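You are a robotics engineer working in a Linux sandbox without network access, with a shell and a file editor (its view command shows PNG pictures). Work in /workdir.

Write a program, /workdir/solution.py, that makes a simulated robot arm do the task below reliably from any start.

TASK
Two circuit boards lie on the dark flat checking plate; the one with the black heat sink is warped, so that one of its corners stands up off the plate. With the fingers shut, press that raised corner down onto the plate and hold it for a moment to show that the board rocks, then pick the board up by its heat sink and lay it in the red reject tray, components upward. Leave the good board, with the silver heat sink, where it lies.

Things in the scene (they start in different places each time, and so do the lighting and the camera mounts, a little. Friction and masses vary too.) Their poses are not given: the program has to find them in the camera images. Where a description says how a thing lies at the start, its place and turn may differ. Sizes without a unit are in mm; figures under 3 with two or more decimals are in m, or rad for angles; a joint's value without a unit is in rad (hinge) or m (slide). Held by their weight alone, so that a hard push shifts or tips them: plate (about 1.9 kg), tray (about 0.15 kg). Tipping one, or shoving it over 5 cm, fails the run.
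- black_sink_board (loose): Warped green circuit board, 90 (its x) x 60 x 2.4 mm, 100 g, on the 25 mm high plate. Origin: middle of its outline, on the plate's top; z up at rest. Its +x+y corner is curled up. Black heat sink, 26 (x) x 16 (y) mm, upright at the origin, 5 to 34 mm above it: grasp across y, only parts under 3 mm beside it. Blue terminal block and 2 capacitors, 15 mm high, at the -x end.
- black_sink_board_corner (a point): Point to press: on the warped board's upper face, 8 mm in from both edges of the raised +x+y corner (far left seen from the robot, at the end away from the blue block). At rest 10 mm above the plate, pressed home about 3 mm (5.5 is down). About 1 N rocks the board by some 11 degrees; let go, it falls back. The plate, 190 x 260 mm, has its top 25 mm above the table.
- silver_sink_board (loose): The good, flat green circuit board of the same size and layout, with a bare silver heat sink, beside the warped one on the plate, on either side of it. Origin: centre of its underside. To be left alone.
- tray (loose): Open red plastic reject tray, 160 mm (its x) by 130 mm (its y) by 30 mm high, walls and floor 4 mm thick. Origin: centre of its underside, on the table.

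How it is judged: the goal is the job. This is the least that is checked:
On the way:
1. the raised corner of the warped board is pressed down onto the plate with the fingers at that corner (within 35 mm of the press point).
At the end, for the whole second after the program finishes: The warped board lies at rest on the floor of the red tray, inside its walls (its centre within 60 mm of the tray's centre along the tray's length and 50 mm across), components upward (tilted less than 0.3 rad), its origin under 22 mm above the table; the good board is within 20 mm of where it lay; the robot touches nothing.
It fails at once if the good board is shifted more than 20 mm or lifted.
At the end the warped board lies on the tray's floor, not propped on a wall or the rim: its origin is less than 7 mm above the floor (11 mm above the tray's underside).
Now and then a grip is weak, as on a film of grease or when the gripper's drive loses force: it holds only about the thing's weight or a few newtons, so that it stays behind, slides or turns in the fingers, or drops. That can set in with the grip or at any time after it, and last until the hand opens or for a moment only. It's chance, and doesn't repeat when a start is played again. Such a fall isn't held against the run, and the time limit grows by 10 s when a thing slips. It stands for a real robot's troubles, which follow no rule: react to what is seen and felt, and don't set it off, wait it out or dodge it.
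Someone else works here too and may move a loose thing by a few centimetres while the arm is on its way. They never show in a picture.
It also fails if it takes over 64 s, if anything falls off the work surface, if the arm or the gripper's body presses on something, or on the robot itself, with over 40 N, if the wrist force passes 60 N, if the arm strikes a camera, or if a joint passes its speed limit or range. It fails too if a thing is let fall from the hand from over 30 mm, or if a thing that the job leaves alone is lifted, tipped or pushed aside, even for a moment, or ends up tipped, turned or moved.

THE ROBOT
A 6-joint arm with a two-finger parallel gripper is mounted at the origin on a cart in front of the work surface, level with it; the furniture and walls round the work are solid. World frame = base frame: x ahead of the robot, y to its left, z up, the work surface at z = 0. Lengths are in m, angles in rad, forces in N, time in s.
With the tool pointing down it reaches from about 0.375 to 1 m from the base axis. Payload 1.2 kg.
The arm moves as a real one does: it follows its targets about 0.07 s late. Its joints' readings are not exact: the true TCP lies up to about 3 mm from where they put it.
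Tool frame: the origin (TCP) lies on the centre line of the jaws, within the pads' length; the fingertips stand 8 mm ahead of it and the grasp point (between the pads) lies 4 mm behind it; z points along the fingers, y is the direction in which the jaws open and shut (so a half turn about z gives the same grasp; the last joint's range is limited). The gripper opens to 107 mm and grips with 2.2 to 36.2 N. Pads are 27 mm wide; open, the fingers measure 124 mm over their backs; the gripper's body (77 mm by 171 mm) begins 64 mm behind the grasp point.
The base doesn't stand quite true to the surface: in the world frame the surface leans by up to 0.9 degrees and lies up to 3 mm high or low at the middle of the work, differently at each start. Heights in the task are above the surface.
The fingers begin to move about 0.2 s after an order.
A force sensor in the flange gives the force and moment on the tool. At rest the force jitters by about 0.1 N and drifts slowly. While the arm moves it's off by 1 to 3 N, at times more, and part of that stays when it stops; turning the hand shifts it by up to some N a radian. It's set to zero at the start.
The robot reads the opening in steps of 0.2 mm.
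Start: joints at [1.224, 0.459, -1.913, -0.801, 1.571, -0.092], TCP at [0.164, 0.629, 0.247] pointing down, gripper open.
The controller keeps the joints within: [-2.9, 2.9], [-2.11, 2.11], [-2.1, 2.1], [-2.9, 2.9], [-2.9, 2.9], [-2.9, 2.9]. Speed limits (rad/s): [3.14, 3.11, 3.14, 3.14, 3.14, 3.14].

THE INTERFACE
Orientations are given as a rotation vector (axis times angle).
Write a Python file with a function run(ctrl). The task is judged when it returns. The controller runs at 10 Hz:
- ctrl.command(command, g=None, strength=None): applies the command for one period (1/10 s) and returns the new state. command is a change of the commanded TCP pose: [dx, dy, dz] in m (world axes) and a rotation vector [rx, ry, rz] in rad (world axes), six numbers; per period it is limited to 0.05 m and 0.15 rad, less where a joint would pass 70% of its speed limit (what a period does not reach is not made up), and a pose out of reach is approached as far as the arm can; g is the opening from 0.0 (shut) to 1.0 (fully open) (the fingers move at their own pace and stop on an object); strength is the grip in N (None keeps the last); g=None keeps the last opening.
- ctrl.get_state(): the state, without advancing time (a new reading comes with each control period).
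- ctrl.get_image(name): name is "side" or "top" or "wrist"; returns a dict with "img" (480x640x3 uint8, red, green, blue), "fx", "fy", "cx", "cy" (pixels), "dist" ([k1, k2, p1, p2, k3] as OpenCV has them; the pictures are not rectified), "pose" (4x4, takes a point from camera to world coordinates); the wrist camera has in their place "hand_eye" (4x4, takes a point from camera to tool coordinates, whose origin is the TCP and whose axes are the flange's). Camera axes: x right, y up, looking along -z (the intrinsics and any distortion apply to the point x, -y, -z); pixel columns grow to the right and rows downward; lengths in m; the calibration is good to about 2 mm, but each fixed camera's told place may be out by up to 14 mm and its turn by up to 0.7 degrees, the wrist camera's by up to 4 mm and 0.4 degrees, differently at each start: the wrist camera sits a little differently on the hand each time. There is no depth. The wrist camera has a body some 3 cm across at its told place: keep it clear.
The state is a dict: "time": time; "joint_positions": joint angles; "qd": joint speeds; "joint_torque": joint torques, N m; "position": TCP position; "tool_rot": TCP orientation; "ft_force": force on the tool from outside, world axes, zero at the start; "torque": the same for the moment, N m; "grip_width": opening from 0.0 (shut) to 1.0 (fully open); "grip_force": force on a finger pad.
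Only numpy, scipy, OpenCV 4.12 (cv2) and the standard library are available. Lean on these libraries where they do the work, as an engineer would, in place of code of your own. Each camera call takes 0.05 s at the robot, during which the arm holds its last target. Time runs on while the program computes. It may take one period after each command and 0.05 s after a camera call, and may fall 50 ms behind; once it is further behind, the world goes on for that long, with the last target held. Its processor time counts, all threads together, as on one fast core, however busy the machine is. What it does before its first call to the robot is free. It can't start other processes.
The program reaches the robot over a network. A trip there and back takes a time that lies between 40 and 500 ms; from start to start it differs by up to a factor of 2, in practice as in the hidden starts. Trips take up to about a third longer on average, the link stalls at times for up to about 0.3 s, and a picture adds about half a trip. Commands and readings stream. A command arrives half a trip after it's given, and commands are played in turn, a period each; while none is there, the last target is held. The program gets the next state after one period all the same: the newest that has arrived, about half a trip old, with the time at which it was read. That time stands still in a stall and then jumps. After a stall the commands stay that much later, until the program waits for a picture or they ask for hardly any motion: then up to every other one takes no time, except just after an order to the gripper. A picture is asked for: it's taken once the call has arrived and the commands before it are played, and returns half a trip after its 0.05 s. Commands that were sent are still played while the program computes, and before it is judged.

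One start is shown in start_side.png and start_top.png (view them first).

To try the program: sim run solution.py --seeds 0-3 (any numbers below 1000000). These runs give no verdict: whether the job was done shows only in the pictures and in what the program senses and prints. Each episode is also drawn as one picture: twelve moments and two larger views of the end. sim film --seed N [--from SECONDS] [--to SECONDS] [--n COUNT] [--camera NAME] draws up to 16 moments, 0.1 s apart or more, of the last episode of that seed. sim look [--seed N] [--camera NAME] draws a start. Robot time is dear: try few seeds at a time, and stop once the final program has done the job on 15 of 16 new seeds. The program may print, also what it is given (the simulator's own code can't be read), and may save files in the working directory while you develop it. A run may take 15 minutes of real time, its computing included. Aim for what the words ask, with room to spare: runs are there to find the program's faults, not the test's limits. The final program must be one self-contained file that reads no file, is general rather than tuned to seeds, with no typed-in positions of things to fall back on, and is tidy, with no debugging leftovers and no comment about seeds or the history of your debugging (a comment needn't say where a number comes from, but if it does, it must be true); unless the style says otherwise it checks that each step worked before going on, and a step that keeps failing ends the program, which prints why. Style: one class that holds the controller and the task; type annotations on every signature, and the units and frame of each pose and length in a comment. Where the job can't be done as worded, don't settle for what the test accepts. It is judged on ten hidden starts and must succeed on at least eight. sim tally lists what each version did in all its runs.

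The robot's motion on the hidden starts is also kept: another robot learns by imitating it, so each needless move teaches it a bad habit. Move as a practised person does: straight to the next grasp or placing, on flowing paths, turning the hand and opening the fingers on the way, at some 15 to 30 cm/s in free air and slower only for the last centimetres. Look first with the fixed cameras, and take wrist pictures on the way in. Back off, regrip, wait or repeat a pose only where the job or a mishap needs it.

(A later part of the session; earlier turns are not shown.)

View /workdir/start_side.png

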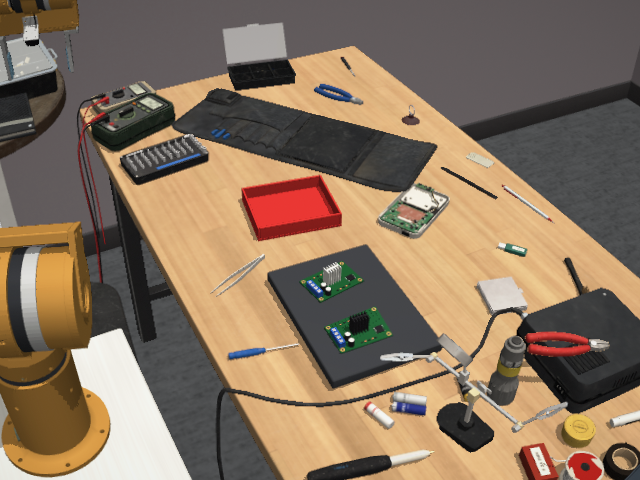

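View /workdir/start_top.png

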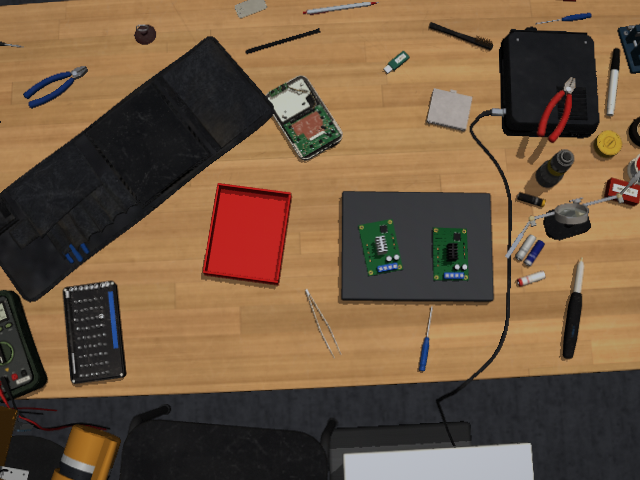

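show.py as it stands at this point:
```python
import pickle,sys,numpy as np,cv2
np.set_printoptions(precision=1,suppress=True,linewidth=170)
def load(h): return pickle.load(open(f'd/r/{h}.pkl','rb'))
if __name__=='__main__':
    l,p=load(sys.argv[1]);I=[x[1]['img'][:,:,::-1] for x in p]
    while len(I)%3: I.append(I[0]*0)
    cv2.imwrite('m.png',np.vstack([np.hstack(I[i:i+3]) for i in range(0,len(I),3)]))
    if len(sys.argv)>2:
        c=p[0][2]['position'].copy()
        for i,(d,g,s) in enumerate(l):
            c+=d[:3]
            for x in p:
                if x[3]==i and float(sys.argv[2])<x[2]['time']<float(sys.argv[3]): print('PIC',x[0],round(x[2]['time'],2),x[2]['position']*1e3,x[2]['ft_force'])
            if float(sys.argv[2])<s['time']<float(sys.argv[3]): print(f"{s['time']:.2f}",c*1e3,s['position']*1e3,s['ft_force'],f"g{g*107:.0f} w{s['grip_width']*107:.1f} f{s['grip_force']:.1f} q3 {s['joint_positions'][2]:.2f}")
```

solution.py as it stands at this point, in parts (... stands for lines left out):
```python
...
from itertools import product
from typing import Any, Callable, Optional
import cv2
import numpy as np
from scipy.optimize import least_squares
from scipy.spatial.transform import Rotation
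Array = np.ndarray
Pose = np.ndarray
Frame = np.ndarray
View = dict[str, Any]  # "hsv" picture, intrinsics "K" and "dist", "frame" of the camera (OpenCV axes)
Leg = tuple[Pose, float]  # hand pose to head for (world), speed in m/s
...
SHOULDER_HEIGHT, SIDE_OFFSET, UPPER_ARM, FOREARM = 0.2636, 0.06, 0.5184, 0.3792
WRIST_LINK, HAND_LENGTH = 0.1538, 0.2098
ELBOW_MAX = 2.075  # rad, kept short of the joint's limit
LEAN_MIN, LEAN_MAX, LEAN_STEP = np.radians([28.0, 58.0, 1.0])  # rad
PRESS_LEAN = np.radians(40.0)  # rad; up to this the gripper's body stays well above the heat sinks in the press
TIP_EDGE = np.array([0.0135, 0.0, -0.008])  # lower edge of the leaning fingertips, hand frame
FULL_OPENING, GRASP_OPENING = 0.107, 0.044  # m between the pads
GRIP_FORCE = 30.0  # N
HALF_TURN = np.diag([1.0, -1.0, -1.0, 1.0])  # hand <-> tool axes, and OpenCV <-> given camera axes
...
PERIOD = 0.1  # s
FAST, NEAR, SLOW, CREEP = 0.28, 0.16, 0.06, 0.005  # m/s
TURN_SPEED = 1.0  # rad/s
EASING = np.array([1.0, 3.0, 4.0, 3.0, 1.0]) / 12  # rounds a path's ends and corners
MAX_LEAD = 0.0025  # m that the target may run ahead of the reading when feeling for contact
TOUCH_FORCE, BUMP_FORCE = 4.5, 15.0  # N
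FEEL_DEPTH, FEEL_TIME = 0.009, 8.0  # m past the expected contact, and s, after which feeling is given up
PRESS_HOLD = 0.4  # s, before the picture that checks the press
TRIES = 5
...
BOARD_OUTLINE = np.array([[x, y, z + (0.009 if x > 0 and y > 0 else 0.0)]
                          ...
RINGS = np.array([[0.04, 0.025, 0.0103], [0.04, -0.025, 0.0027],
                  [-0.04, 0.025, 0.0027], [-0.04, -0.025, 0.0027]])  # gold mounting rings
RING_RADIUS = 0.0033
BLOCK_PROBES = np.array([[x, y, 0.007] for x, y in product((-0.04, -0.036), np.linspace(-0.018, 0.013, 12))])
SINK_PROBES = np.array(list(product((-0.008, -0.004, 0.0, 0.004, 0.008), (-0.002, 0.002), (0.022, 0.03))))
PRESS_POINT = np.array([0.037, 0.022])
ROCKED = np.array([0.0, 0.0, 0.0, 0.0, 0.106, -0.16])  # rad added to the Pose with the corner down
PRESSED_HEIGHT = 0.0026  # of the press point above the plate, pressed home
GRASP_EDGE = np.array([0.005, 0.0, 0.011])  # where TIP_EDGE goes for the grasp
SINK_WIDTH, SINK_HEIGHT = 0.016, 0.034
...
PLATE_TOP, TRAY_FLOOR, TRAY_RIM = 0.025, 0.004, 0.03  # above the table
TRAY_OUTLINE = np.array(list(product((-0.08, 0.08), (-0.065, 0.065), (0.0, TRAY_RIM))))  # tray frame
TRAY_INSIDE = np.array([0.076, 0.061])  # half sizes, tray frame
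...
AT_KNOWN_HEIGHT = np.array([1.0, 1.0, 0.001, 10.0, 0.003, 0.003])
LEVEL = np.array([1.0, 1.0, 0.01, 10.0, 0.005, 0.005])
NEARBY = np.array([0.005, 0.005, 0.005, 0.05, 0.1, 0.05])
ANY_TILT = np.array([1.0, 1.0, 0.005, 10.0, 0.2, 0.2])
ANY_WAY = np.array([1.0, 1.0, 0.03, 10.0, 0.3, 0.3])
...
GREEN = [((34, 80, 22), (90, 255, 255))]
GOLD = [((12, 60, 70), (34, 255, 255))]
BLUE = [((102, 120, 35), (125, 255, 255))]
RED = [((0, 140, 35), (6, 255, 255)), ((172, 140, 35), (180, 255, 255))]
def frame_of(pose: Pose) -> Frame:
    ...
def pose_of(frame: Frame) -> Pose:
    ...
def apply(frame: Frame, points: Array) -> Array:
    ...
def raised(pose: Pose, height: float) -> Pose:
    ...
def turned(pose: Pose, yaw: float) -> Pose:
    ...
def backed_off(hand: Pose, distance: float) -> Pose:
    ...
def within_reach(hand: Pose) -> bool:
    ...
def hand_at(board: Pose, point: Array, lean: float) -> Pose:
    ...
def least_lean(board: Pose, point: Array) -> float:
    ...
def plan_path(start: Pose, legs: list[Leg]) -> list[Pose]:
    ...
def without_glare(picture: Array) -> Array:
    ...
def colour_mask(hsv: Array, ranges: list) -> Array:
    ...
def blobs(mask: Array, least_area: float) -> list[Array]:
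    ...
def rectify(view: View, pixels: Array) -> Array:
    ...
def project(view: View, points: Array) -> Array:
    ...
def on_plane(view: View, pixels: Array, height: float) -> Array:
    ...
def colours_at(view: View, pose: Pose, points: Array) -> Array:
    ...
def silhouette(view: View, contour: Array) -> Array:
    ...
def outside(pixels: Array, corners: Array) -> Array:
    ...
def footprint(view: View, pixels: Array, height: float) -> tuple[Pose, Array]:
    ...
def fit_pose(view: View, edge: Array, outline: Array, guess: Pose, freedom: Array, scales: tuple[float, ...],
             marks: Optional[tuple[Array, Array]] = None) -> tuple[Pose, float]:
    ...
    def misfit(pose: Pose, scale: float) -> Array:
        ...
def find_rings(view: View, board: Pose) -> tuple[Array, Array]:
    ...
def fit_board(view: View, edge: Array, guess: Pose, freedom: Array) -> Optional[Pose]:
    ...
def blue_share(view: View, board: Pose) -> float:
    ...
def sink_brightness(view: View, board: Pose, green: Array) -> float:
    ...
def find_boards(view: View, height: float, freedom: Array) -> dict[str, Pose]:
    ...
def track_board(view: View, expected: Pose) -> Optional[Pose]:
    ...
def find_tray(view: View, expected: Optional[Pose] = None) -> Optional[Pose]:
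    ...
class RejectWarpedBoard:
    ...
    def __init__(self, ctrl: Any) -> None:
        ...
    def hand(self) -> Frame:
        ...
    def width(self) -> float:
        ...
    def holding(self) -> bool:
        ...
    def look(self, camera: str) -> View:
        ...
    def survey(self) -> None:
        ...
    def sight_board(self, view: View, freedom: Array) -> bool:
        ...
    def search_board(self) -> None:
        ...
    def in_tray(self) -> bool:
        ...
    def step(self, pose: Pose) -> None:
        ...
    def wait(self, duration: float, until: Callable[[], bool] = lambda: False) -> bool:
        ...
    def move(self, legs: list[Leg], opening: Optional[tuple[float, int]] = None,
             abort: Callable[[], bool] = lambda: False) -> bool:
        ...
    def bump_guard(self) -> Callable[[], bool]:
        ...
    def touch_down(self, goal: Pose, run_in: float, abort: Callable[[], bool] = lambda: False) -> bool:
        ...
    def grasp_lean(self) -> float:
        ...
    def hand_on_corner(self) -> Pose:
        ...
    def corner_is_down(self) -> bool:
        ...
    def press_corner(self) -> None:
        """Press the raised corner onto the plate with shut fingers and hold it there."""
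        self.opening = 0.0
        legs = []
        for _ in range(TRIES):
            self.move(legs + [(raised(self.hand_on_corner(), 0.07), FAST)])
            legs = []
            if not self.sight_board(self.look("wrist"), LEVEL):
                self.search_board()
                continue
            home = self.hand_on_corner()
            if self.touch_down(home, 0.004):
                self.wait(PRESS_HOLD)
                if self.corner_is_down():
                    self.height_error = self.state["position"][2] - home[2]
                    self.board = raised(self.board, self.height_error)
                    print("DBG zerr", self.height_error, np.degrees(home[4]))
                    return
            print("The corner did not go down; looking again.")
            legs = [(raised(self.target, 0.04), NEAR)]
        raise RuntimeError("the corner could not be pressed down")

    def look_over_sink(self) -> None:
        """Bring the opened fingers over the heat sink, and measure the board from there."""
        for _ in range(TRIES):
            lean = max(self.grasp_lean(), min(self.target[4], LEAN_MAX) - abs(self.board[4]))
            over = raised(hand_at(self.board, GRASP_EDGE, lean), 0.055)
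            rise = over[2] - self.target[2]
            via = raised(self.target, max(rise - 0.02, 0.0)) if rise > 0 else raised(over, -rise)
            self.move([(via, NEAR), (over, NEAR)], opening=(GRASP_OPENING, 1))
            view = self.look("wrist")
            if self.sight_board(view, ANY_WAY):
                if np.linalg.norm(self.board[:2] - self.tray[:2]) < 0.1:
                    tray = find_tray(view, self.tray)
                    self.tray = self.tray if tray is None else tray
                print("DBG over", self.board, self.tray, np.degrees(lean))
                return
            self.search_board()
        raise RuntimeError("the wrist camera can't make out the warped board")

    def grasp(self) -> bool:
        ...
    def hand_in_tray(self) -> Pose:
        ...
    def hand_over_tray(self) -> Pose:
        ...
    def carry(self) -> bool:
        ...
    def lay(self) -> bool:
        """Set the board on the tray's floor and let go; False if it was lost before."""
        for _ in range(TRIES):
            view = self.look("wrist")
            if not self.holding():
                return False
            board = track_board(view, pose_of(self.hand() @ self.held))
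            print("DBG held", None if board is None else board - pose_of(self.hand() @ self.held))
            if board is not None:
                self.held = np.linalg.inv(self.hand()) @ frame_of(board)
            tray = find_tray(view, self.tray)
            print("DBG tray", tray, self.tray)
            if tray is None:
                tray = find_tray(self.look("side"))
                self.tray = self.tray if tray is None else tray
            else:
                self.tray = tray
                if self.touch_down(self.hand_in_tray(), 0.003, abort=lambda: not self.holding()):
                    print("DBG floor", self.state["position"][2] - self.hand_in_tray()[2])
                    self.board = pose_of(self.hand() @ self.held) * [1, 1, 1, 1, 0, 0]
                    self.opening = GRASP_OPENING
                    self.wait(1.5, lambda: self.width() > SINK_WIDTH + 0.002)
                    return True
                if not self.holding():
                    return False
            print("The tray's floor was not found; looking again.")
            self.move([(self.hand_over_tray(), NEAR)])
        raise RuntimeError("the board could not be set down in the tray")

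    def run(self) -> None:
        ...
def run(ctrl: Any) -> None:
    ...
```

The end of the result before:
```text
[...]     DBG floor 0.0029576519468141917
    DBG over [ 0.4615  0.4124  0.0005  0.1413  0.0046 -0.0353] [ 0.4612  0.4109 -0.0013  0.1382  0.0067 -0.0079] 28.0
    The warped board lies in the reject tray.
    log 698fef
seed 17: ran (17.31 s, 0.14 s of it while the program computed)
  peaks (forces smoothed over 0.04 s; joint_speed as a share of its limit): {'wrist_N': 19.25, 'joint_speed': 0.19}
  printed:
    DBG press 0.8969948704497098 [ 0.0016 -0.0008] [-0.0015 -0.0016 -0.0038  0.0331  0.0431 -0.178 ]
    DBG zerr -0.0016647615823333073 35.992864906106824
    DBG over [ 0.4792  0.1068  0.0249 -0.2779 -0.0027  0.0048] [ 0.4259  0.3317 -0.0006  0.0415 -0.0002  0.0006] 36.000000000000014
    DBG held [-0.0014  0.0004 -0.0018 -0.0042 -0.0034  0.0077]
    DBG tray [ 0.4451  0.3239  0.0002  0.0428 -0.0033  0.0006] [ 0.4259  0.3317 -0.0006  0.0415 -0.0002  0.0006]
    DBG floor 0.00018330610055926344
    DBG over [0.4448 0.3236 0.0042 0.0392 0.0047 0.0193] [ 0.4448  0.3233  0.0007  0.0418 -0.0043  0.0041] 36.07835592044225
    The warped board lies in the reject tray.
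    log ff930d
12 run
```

```bash
cd /workdir; python show.py af08e9 2.5 8.2; cp m.png m2.png;  python show.py 698fef 8 16 | cut -c1-110
```

View /workdir/m2.png

View /workdir/m.png

```text
2.60 [543.7 266.8 118.4] [499.4 357.9 143.6] [-0.3  1.8  1.5] g0 w0.4 f0.0 q3 -1.83
2.71 [549.8 250.5 114.2] [513.5 332.9 136.7] [-0.4  0.1  0.8] g0 w0.4 f0.0 q3 -1.82
2.81 [552.7 242.2 112. ] [525.5 309.3 130.3] [-1.2  1.   1.1] g0 w0.4 f0.0 q3 -1.82
2.92 [553.4 240.2 111.5] [537.1 283.6 123.4] [ 0.2  0.6 -0.4] g0 w0.4 f0.0 q3 -1.81
PIC wrist 3.42 [553.4 240.6 112. ] [-0.7  1.4  0.1]
3.54 [553.6 239.6 110.4] [553.3 240.8 112. ] [-0.9  1.3 -0.1] g0 w0.4 f0.0 q3 -1.80
3.64 [554.3 237.1 106.2] [553.3 240.9 112. ] [-0.7  1.5  0.1] g0 w0.4 f0.0 q3 -1.80
3.72 [555.5 232.6  97.6] [553.3 240.9 112. ] [-0.8  1.2 -0.1] g0 w0.4 f0.0 q3 -1.80
3.80 [556.8 227.9  85.5] [553.3 240.9 112. ] [-0.8  1.2  0.1] g0 w0.4 f0.0 q3 -1.80
3.94 [557.6 224.9  72.6] [554.5 240.  110.5] [-0.3  2.5  0.3] g0 w0.4 f0.0 q3 -1.80
4.01 [557.8 223.9  61.6] [555.2 237.8 106.9] [-0.6  1.1  1.3] g0 w0.4 f0.0 q3 -1.81
4.09 [557.9 223.8  53.8] [556.  233.7  99.1] [-0.8  1.6  0.7] g0 w0.4 f0.0 q3 -1.81
4.22 [557.9 223.8  49.4] [557.1 227.5  82.9] [ 0.   0.1 -0.3] g0 w0.4 f0.0 q3 -1.82
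4.34 [557.9 223.8  47.6] [557.3 224.3  67.3] [ 0.1  0.8 -1. ] g0 w0.4 f0.0 q3 -1.83
4.42 [557.9 223.8  47.1] [557.6 223.9  59.9] [-0.7  1.6 -0.6] g0 w0.4 f0.0 q3 -1.83
4.53 [557.9 223.8  46.6] [557.5 223.9  51.9] [-1.1  0.9  0.1] g0 w0.4 f0.0 q3 -1.83
4.63 [557.9 223.8  46.1] [557.8 223.9  48.8] [-1.3  1.1  0.1] g0 w0.4 f0.2 q3 -1.84
4.72 [557.9 223.8  45.6] [558.  224.   48.1] [-0.9  0.8 -0. ] g0 w0.4 f0.2 q3 -1.84
4.82 [557.9 223.8  45.1] [558.2 224.   48.1] [-0.8  1.   0.1] g0 w0.4 f0.2 q3 -1.84
4.89 [557.9 223.8  44.6] [558.3 224.1  47.9] [-0.9  0.8  0.3] g0 w0.4 f0.2 q3 -1.84
4.97 [557.9 223.8  44.6] [558.3 224.1  47.5] [-1.1  1.2  0.4] g0 w0.4 f0.2 q3 -1.84
5.10 [557.9 223.8  44.1] [558.3 224.1  46.5] [-0.7  1.2  0.8] g0 w0.4 f0.2 q3 -1.84
5.22 [557.9 223.8  43.6] [558.2 224.   45.8] [-0.1  1.   0.6] g0 w0.4 f0.2 q3 -1.84
5.34 [557.9 223.8  43.1] [558.1 224.1  45.3] [-0.1  1.  -0.2] g0 w0.4 f0.2 q3 -1.84
5.42 [557.9 223.8  42.6] [558.1 224.1  45.2] [-0.4  0.8  0.1] g0 w0.4 f0.2 q3 -1.84
5.53 [557.9 223.8  42.1] [558.1 224.1  44.7] [-0.   0.5 -0.2] g0 w0.4 f0.2 q3 -1.84
5.63 [557.9 223.8  41.6] [558.  224.1  44.1] [ 0.   0.9 -0.6] g0 w0.4 f0.2 q3 -1.84
5.72 [557.9 223.8  41.1] [558.  224.1  43.6] [ 0.5  0.9 -0.3] g0 w0.4 f0.2 q3 -1.84
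5.83 [557.9 223.8  40.6] [558.  224.1  43.1] [0.2 0.5 0.1] g0 w0.4 f0.2 q3 -1.84
5.92 [557.9 223.8  40.1] [558.  224.1  42.7] [0.1 0.5 0.3] g0 w0.4 f0.3 q3 -1.84
6.03 [557.9 223.8  39.6] [558.  224.2  42.1] [0.4 0.3 0.9] g0 w0.4 f0.3 q3 -1.84
6.12 [557.9 223.8  39.1] [558.  224.2  41.7] [0.1 0.7 1.7] g0 w0.4 f0.7 q3 -1.84
6.24 [557.9 223.8  38.6] [558.1 224.2  41.4] [-1.1  0.7  5.5] g0 w0.4 f2.5 q3 -1.84
6.33 [557.9 223.8  40.7] [558.1 224.2  41.2] [-2.2  0.4  8.5] g0 w0.4 f3.9 q3 -1.84
6.43 [557.9 223.8  40.7] [558.2 224.2  41.1] [-3.4 -0.1 11.6] g0 w0.4 f5.3 q3 -1.84
6.50 [557.9 223.8  40.7] [558.2 224.2  41. ] [-4.  -0.7 13.3] g0 w0.4 f6.3 q3 -1.84
6.62 [557.9 223.8  40.7] [558.2 224.3  40.9] [-4.6 -0.5 14.3] g0 w0.4 f6.7 q3 -1.84
6.74 [557.9 223.8  40.7] [558.1 224.2  41.3] [-1.5  0.8  6. ] g0 w0.4 f2.8 q3 -1.84
6.84 [557.9 223.8  40.7] [558.1 224.2  41.3] [-1.9  0.6  6. ] g0 w0.4 f2.8 q3 -1.84
PIC wrist 7.28 [558.1 224.2  41.3] [-1.5  0.6  5.7]
7.37 [557.9 223.8  41.9] [558.1 224.2  41.3] [-1.9  0.8  6. ] g0 w0.4 f2.8 q3 -1.84
7.47 [557.9 223.8  46.7] [558.1 224.2  41.3] [-1.7  0.8  6. ] g44 w0.4 f2.8 q3 -1.84
7.53 [557.9 223.8  56.5] [558.1 224.2  41.3] [-1.8  0.7  6.1] g44 w0.4 f2.8 q3 -1.84
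7.62 [557.  223.1  69.2] [558.  224.2  41.3] [-1.   0.8  5. ] g44 w0.4 f2.6 q3 -1.84
7.77 [553.7 220.4  81.2] [556.8 223.8  43.8] [-0.6  0.6  0.2] g44 w0.4 f0.2 q3 -1.84
7.87 [547.  215.   90.5] [557.1 223.9  47.5] [-0.9  1.1  0.4] g44 w2.8 f0.1 q3 -1.84
7.97 [538.6 208.2  97.3] [556.5 223.8  56.3] [ 0.2  1.8 -1.4] g44 w21.7 f0.0 q3 -1.83
8.08 [531.8 202.9 101.8] [556.4 223.4  71.5] [-1.   1.7  1.1] g44 w40.3 f0.0 q3 -1.83
8.18 [528.3 200.3 104. ] [553.6 220.6  84.6] [ 0.8  3.1 -0.6] g44 w43.5 f0.0 q3 -1.84
8.13 [520.5 261.5  71.2] [520.6 262.7  43.4] [-2.2  0.7  4.2] g44 w0.4 f1.7 q3 -1.90
8.23 [520.3 257.2  83.2] [520.4 262.6  43.7] [-1.5  0.7  2.7] g44 w0.4 f0.7 q3 -1.90
8.32 [519.6 248.6  92.7] [520.1 262.4  44.1] [-2.   0.4  1.6] g44 w0.4 f0.2 q3 -1.90
8.38 [518.6 237.8  99.6] [519.5 262.1  46.6] [-1.7 -1.1  1.5] g44 w0.4 f0.1 q3 -1.90
8.47 [517.7 229.2 104.1] [519.5 262.1  54.7] [-3.   0.4  0.3] g44 w4.0 f0.0 q3 -1.90
8.62 [517.2 225.  106.3] [520.6 260.8  75. ] [-2.2  0.8  2. ] g44 w31.8 f0.0 q3 -1.89
8.72 [517.  223.9 106.9] [521.2 255.9  87.6] [-1.3  0.3  1.7] g44 w42.4 f0.0 q3 -1.90
PIC wrist 9.3 [517.1 223.7 107.3] [-1.5  0.   2.3]
9.39 [517.  223.9 105.6] [517.2 223.7 107.3] [-1.6 -0.1  2.1] g44 w44.1 f0.0 q3 -1.94
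9.51 [517.  223.9 100.6] [517.1 223.8 107.3] [-1.8  0.1  2.2] g44 w44.1 f0.0 q3 -1.94
9.62 [516.9 223.8  90.7] [517.2 223.9 107.4] [-2.3 -0.   1.8] g44 w44.1 f0.0 q3 -1.94
9.67 [516.9 223.8  77.9] [517.3 224.  107.2] [-2.3  0.   2. ] g44 w44.1 f0.0 q3 -1.94
9.76 [516.9 223.7  66.4] [517.2 224.  106.4] [-2.3  0.1  2.3] g44 w44.1 f0.0 q3 -1.94
9.92 [516.9 223.6  58.4] [517.7 224.3  98.3] [-1.2 -0.4  3.1] g44 w44.1 f0.0 q3 -1.95
10.00 [516.9 223.6  54. ] [517.3 224.1  88.6] [-2.3 -0.   1.3] g0 w44.1 f0.0 q3 -1.95
10.09 [516.9 223.5  52.1] [516.7 223.8  76. ] [-2.  -0.9  0.9] g0 w44.1 f0.0 q3 -1.95
10.16 [516.9 223.5  51.6] [516.4 223.6  67.7] [-1.3  0.1  1.2] g0 w44.1 f0.0 q3 -1.96
10.25 [516.9 223.5  51.6] [516.2 223.5  59.2] [-2.2 -1.   0.4] g0 w44.1 f0.0 q3 -1.96
10.41 [516.9 223.5  51.6] [516.6 223.7  53. ] [-1.8 -0.3  1.1] g0 w44.1 f0.0 q3 -1.96
10.47 [516.9 223.5  51.6] [516.8 223.8  52.5] [-1.6  0.3  1.5] g0 w38.2 f0.0 q3 -1.96
10.57 [516.9 223.5  51.6] [517.1 223.9  52.4] [-1.6  0.1  2. ] g0 w17.7 f0.0 q3 -1.96
10.72 [516.9 223.5  51.6] [517.1 223.9  52.4] [-2.   0.7  3.3] g0 w15.8 f30.0 q3 -1.96
10.80 [516.9 223.5  52.9] [517.1 223.9  52.4] [-2.2  0.4  3. ] g0 w15.8 f30.0 q3 -1.96
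10.85 [516.9 223.5  58. ] [517.1 223.9  52.4] [-2.4  0.9  3. ] g0 w15.8 f30.0 q3 -1.96
11.01 [516.7 224.7  67.6] [517.1 223.9  52.4] [-2.5  0.8  3.1] g0 w15.8 f30.0 q3 -1.96
11.07 [515.5 230.1  78.3] [517.1 223.9  52.4] [-2.2  0.6  3.2] g0 w15.8 f30.0 q3 -1.96
11.22 [512.6 242.8  85.6] [516.1 223.4  53.8] [-1.7  0.3  0.9] g0 w15.8 f30.0 q3 -1.96
11.31 [507.3 262.6  88.4] [515.4 223.4  59.5] [-1.1 -0.6 -1.1] g0 w15.8 f30.0 q3 -1.96
11.42 [500.  286.3  88.7] [515.7 226.2  71.7] [-2.  -0.1  0.2] g0 w15.8 f30.0 q3 -1.95
11.50 [491.2 310.7  88.4] [515.1 232.6  81.3] [-2.  -0.6 -0.1] g0 w15.8 f30.0 q3 -1.94
11.62 [481.3 334.9  88.1] [511.5 250.2  89.3] [-2.5 -0.7 -0.1] g0 w15.8 f30.0 q3 -1.92
11.71 [470.1 358.9  87.8] [506.2 269.7  91.3] [-1.6 -0.9  0.4] g0 w15.8 f30.0 q3 -1.90
11.78 [458.9 380.5  87.6] [501.2 285.7  91.6] [-0.8 -0.7  0.7] g0 w15.8 f30.0 q3 -1.88
11.88 [450.  396.1  87.4] [492.3 310.2  90.9] [-1.3  0.9  1.3] g0 w15.8 f30.0 q3 -1.86
12.02 [445.5 403.8  87.3] [477.5 344.4  90.2] [-4.1  2.1  1.8] g0 w15.8 f30.0 q3 -1.85
12.12 [444.3 405.7  87.3] [466.2 367.4  89.9] [-4.   1.6  1.2] g0 w15.8 f30.0 q3 -1.85
PIC wrist 12.57 [444.8 405.8  88.8] [-3.6  1.6  1. ]
12.59 [445.  406.   86.4] [444.8 405.8  88.7] [-3.8  1.5  1. ] g0 w15.8 f30.0 q3 -1.86
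12.79 [447.7 407.2  83. ] [444.5 405.7  88. ] [-3.6  1.3  0.7] g0 w15.8 f30.0 q3 -1.86
12.89 [452.3 409.3  75.8] [444.5 405.7  87.9] [-3.5  1.4  0.8] g0 w15.8 f30.0 q3 -1.86
12.98 [456.7 411.3  65.2] [444.9 405.9  87.4] [-3.5  1.3  1.1] g0 w15.8 f30.0 q3 -1.86
13.09 [459.1 412.4  53.8] [447.  406.7  84.8] [-4.4  1.3  0.8] g0 w15.8 f30.0 q3 -1.86
13.18 [459.7 412.6  43.9] [450.3 408.2  80.5] [-4.3  1.3  1.6] g0 w15.8 f30.0 q3 -1.85
13.25 [459.7 412.6  37. ] [453.8 410.   74.2] [-3.2  2.2  1.3] g0 w15.8 f30.0 q3 -1.85
13.38 [459.7 412.6  33. ] [458.1 412.   58.5] [-4.6  1.4  0.9] g0 w15.8 f30.0 q3 -1.85
13.45 [459.7 412.6  31.3] [458.8 412.3  51. ] [-4.2  2.3  1.1] g0 w15.8 f30.0 q3 -1.85
13.60 [459.7 412.6  30.8] [459.7 412.7  38.8] [-3.4  1.5  0.8] g0 w15.8 f30.0 q3 -1.85
13.69 [459.7 412.6  30.3] [459.6 412.6  34.3] [-4.1  1.1  0.9] g0 w15.8 f30.0 q3 -1.85
13.78 [459.7 412.6  29.8] [459.7 412.7  32.4] [-3.8  0.6  4.2] g0 w15.8 f30.0 q3 -1.85
13.88 [459.7 412.6  29.3] [460.  413.   32.2] [-5.3  0.7  7.2] g0 w15.8 f30.0 q3 -1.85
13.98 [459.7 412.6  30.5] [460.1 413.2  32.3] [-5.3  0.9  6.7] g0 w15.8 f30.0 q3 -1.85
14.04 [459.7 412.6  30.6] [460.2 413.3  32.3] [-4.9  0.7  6.2] g0 w15.8 f30.0 q3 -1.85
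14.17 [459.7 412.6  30.6] [460.4 413.4  32.2] [-4.9  0.1 10.3] g44 w15.8 f30.0 q3 -1.85
14.30 [459.7 412.6  30.6] [460.5 413.5  32. ] [-4.8  0.2 11.1] g44 w15.8 f30.0 q3 -1.85
14.37 [459.7 412.6  30.6] [460.5 413.5  32.1] [-4.6  0.9  9.7] g44 w15.8 f30.0 q3 -1.85
14.48 [459.7 412.6  30.6] [460.4 413.4  32.1] [-4.8  0.9  8.7] g44 w15.8 f30.0 q3 -1.85
14.59 [459.7 412.6  30.6] [460.4 413.4  32.1] [-4.8  1.1  8.7] g44 w15.8 f30.0 q3 -1.85
14.68 [459.7 412.6  30.6] [460.4 413.2  31.9] [-4.6  2.1  1. ] g44 w23.0 f0.0 q3 -1.85
14.79 [459.7 412.6  31.7] [460.2 413.1  31.6] [-4.1  1.2  1.3] g44 w40.3 f0.0 q3 -1.85
14.87 [459.7 412.6  36.1] [460.1 413.   31.5] [-4.1  1.6  2.3] g44 w43.3 f0.0 q3 -1.85
14.93 [459.7 412.6  45.1] [460.  412.9  31.3] [-4.   1.6  1.9] g44 w43.7 f0.0 q3 -1.85
15.08 [459.4 412.6  57.4] [459.8 412.8  31.2] [-3.8  1.8  1.8] g44 w43.9 f0.0 q3 -1.85
15.18 [458.9 412.6  69.6] [459.3 412.5  31.3] [-4.   2.   1.5] g44 w44.1 f0.0 q3 -1.85
15.29 [458.4 412.5  78.6] [458.7 412.1  35.7] [-3.2  2.1  0.1] g44 w44.1 f0.0 q3 -1.85
15.38 [458.1 412.5  83. ] [458.5 412.1  43.3] [-5.6  1.9  1.6] g44 w44.1 f0.0 q3 -1.85
15.48 [458.  412.5  84.1] [458.7 412.9  57.6] [-3.4  0.6  2.2] g44 w44.1 f0.0 q3 -1.84
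```

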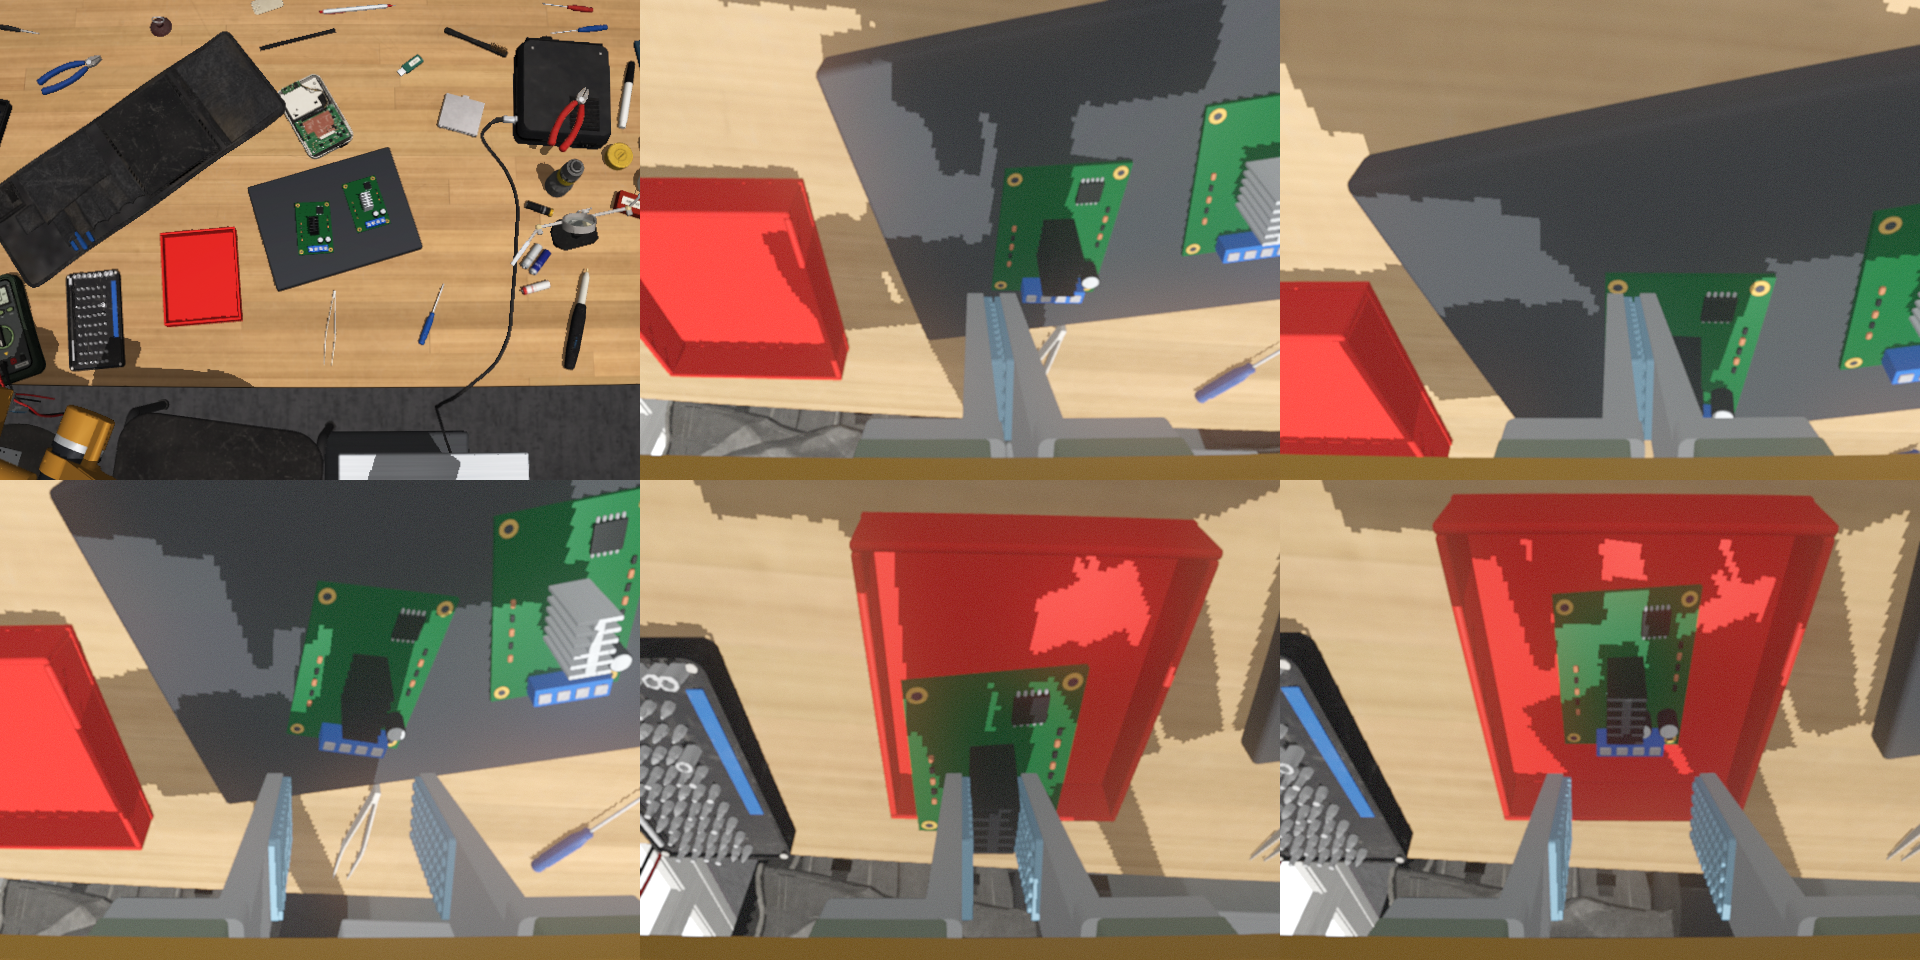

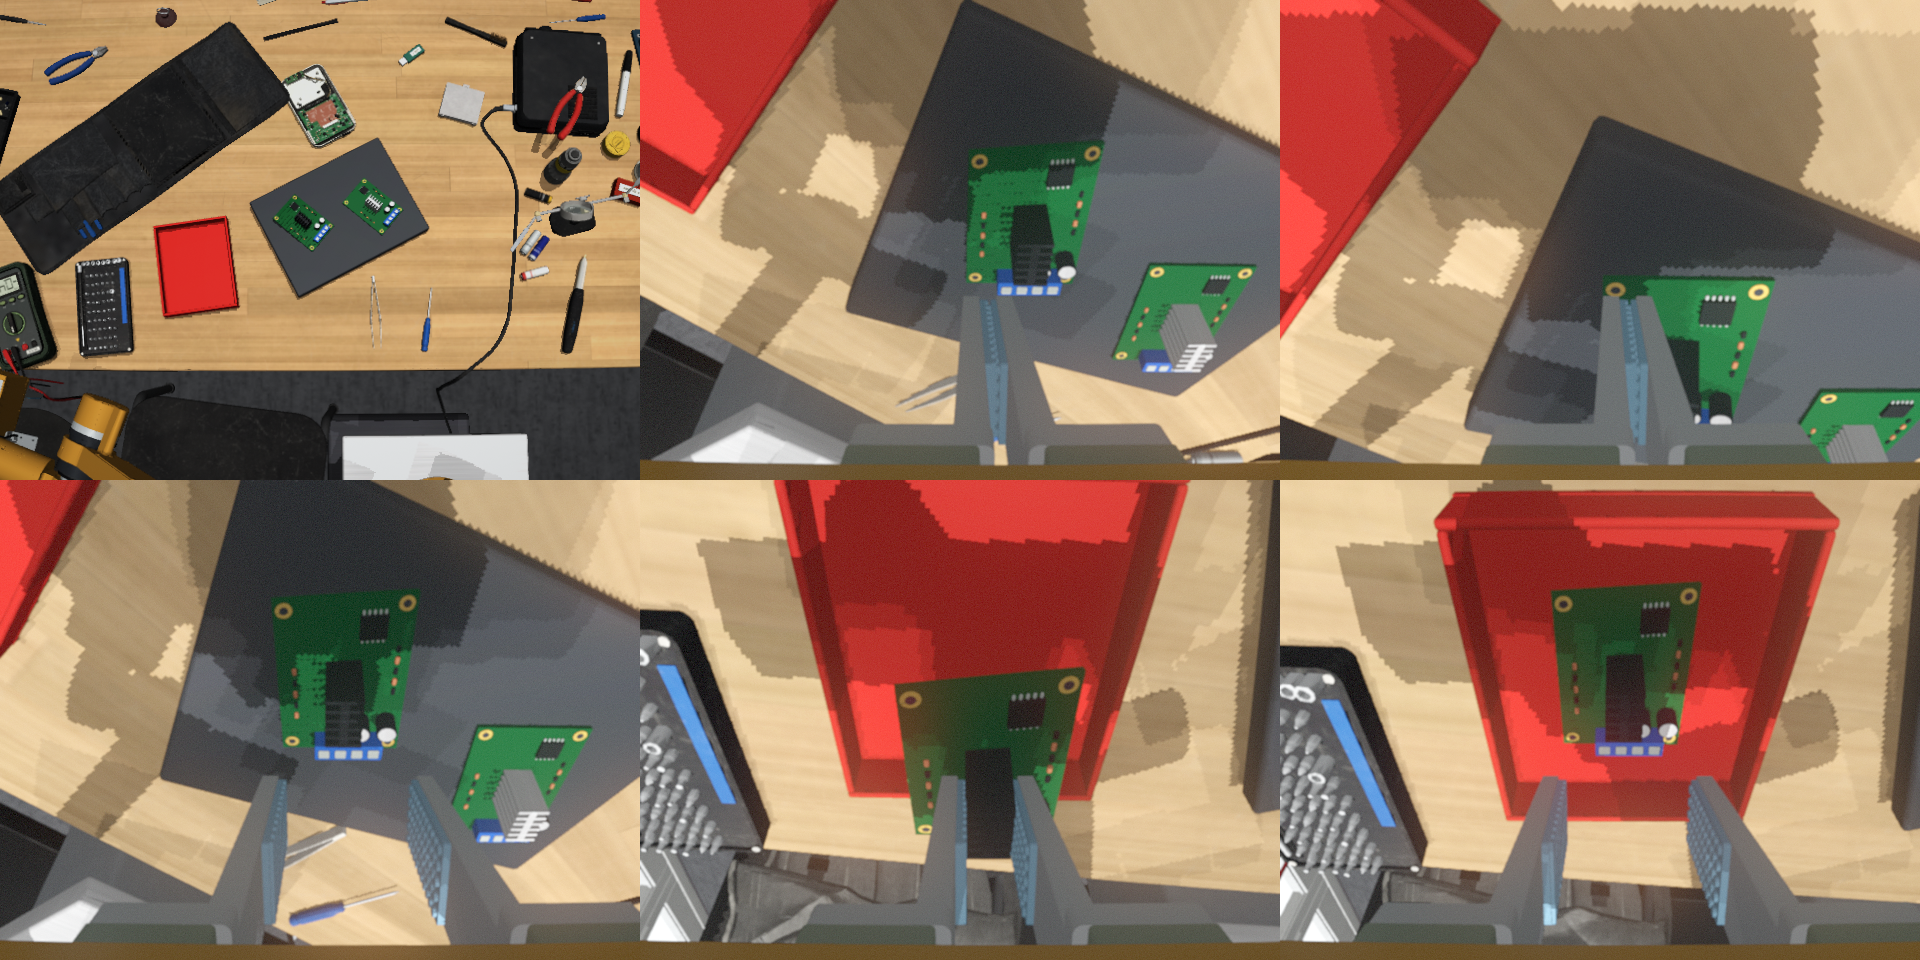

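```bash
cd /workdir; python - <<'E'
s=open('solution.py').read()
def rep(a,b):
    global s
    assert a in s,a
    s=s.replace(a,b)
rep('''            self.move([(via, NEAR), (over, NEAR)], opening=(GRASP_OPENING, 1))''','''            # Fingers that opened sooner after the press would sweep into the heat sink.
            self.move([(via, NEAR), (over, NEAR)], opening=(GRASP_OPENING, 4))''')
rep("self.touch_down(home, 0.004)","self.touch_down(home, 0.003)")
rep("self.touch_down(self.hand_in_tray(), 0.003,","self.touch_down(self.hand_in_tray(), 0.003,")
open('solution.py','w').write(s)
w=open('wrap.txt').read()
w=w.replace("            s = ctrl.command(","""            k = sum(1 for x in log if x[2]['grip_force'] > 25 and x[2]['grip_width'] > .1)
            if k >= DROP and len(inj) < 3: inj.append(1); g = .23
            s = ctrl.command(""").replace("log, pics = [], []","log, pics, inj = [], [], []")
open('wrap2.txt','w').write(w)
E
cat > drop.sh <<'E'
(cat solution.py; echo "DROP=$2"; cat wrap2.txt) > drop.py; sim run drop.py --seeds $1
E
sh drop.sh 14 1; sh drop.sh 3 7;  sh drop.sh 4 11; sh drop.sh 10 13; sh drop.sh 17 12
```

```text
seed 14: ran (22.07 s, 0.1 s of it while the program computed)
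  peaks (forces smoothed over 0.04 s; joint_speed as a share of its limit): {'wrist_N': 19.03, 'joint_speed': 0.15}
  printed:
    DBG press 0.8885614714993645 [ 0.0015 -0.0006] [-0.0002 -0.0018 -0.0041  0.0363  0.02   -0.1914]
    DBG zerr -0.002241650406487536 27.55571573731689
    DBG over [ 0.5307  0.1994  0.0253  0.0751 -0.0119 -0.0054] [ 0.4425  0.4087 -0.0005  0.0964  0.0001  0.0003] 28.0
    The board slipped from the fingers; finding it again.
    DBG over [ 0.5295  0.1977  0.0255  0.0641 -0.0124 -0.0064] [ 0.4425  0.4087 -0.0005  0.0964  0.0001  0.0003] 28.0
    DBG held [-0.0026 -0.0011 -0.0021 -0.006   0.0151  0.0093]
    DBG tray [ 0.4476  0.3944 -0.0034  0.0794 -0.0054 -0.0029] [ 0.4425  0.4087 -0.0005  0.0964  0.0001  0.0003]
    DBG floor -4.200910088779722e-05
    DBG over [ 0.4478  0.3947 -0.0013  0.0867 -0.0245  0.0165] [ 0.4473  0.3935 -0.0035  0.0815 -0.0081 -0.0026] 28.0
    The warped board lies in the reject tray.
    log af08e9
seed 14 drawn, picture: /workdir/pics/film_40_14.png
1 run
seed 3: ran (15.49 s, 0.07 s of it while the program computed)
  peaks (forces smoothed over 0.04 s; joint_speed as a share of its limit): {'wrist_N': 19.67, 'joint_speed': 0.17}; upsets: ['tray was moved 25 mm at 1.4 s']
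  printed:
    DBG press 0.8764239837289594 [ 0.0015 -0.0009] [-0.0003 -0.0015 -0.0038  0.0341  0.0359 -0.178 ]
    DBG zerr -0.0023992517322746765 33.41187759860454
    DBG over [ 0.4962 -0.0323  0.0216  0.1103 -0.0161  0.0032] [ 0.3823  0.3713 -0.0005 -0.1321 -0.0003  0.0003] 34.00000000000001
    The board slipped from the fingers; finding it again.
    Stopped: no camera shows the warped board lying components upward.
    log 6c6fd3
seed 3 drawn, picture: /workdir/pics/film_41_3.png
1 run
seed 4: ran (16.95 s, 0.53 s of it while the program computed)
  peaks (forces smoothed over 0.04 s; joint_speed as a share of its limit): {'wrist_N': 17.25, 'joint_speed': 0.33}
  printed:
    DBG press 0.9332794650234745 [ 0.0011 -0.001 ] [-0.0009 -0.0015 -0.0034  0.0295  0.0464 -0.1841]
    DBG zerr 0.001672082845811447 37.2907381016226
    DBG over [ 0.4863  0.0022  0.0279 -0.3058  0.0069 -0.0032] [ 0.3867  0.352  -0.001  -0.1653 -0.0005  0.0007] 37.000000000000014
    The board slipped from the fingers; finding it again.
    Stopped: no camera shows the warped board lying components upward.
    log b886f5
seed 4 drawn, picture: /workdir/pics/film_42_4.png
1 run
seed 10: ran (22.57 s)
  peaks (forces smoothed over 0.04 s; joint_speed as a share of its limit): {'wrist_N': 19.36, 'joint_speed': 0.17}
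  printed:
    DBG press 0.8828592348979156 [ 0.0015 -0.0012] [-0.0007 -0.0011 -0.0043  0.0317  0.0334 -0.1812]
    DBG zerr -0.0008069116072118437 30.356334091584532
    DBG over [ 0.5051 -0.028   0.0249 -0.0493  0.0069  0.0069] [ 0.4968  0.4297 -0.0005  0.1313 -0.      0.0003] 30.000000000000004
    The board slipped from the fingers; finding it again.
    DBG over [ 0.5661  0.1995 -0.0018  0.1079  0.0092  0.02  ] [ 0.4968  0.4297 -0.0005  0.1313 -0.      0.0003] 29.46125428958309
    DBG held [-0.0014  0.0021  0.0006  0.0158 -0.0001  0.0026]
    DBG tray [0.4954 0.4277 0.0004 0.1334 0.0079 0.0042] [ 0.4968  0.4297 -0.0005  0.1313 -0.      0.0003]
    DBG floor 0.000194622500259152
    DBG over [0.495  0.4283 0.0043 0.1194 0.0137 0.0198] [0.4951 0.427  0.0005 0.1347 0.0091 0.0068] 28.0
    The warped board lies in the reject tray.
    log c4f831
seed 10 drawn, picture: /workdir/pics/film_43_10.png
1 run
seed 17: ran (14.68 s, 0.12 s of it while the program computed)
  peaks (forces smoothed over 0.04 s; joint_speed as a share of its limit): {'wrist_N': 17.08, 'joint_speed': 0.19}
  printed:
    DBG press 0.9141168263792097 [ 0.002  -0.0009] [-0.0019 -0.0016 -0.004   0.0349  0.0403 -0.1837]
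    DBG zerr -0.0014002585388037322 36.087379571908905
    DBG over [ 0.4794  0.1069  0.0251 -0.2778 -0.0029  0.0047] [ 0.4259  0.3317 -0.0006  0.0415 -0.0002  0.0006] 36.000000000000014
    The board slipped from the fingers; finding it again.
    DBG over [ 0.4595  0.3412 -0.0002  0.024  -0.043  -0.1212] [ 0.4453  0.3233  0.0012  0.041  -0.0049  0.0001] 34.98179555410813
    The warped board lies in the reject tray.
    log ff930d
seed 17 drawn, picture: /workdir/pics/film_44_17.png
1 run
```

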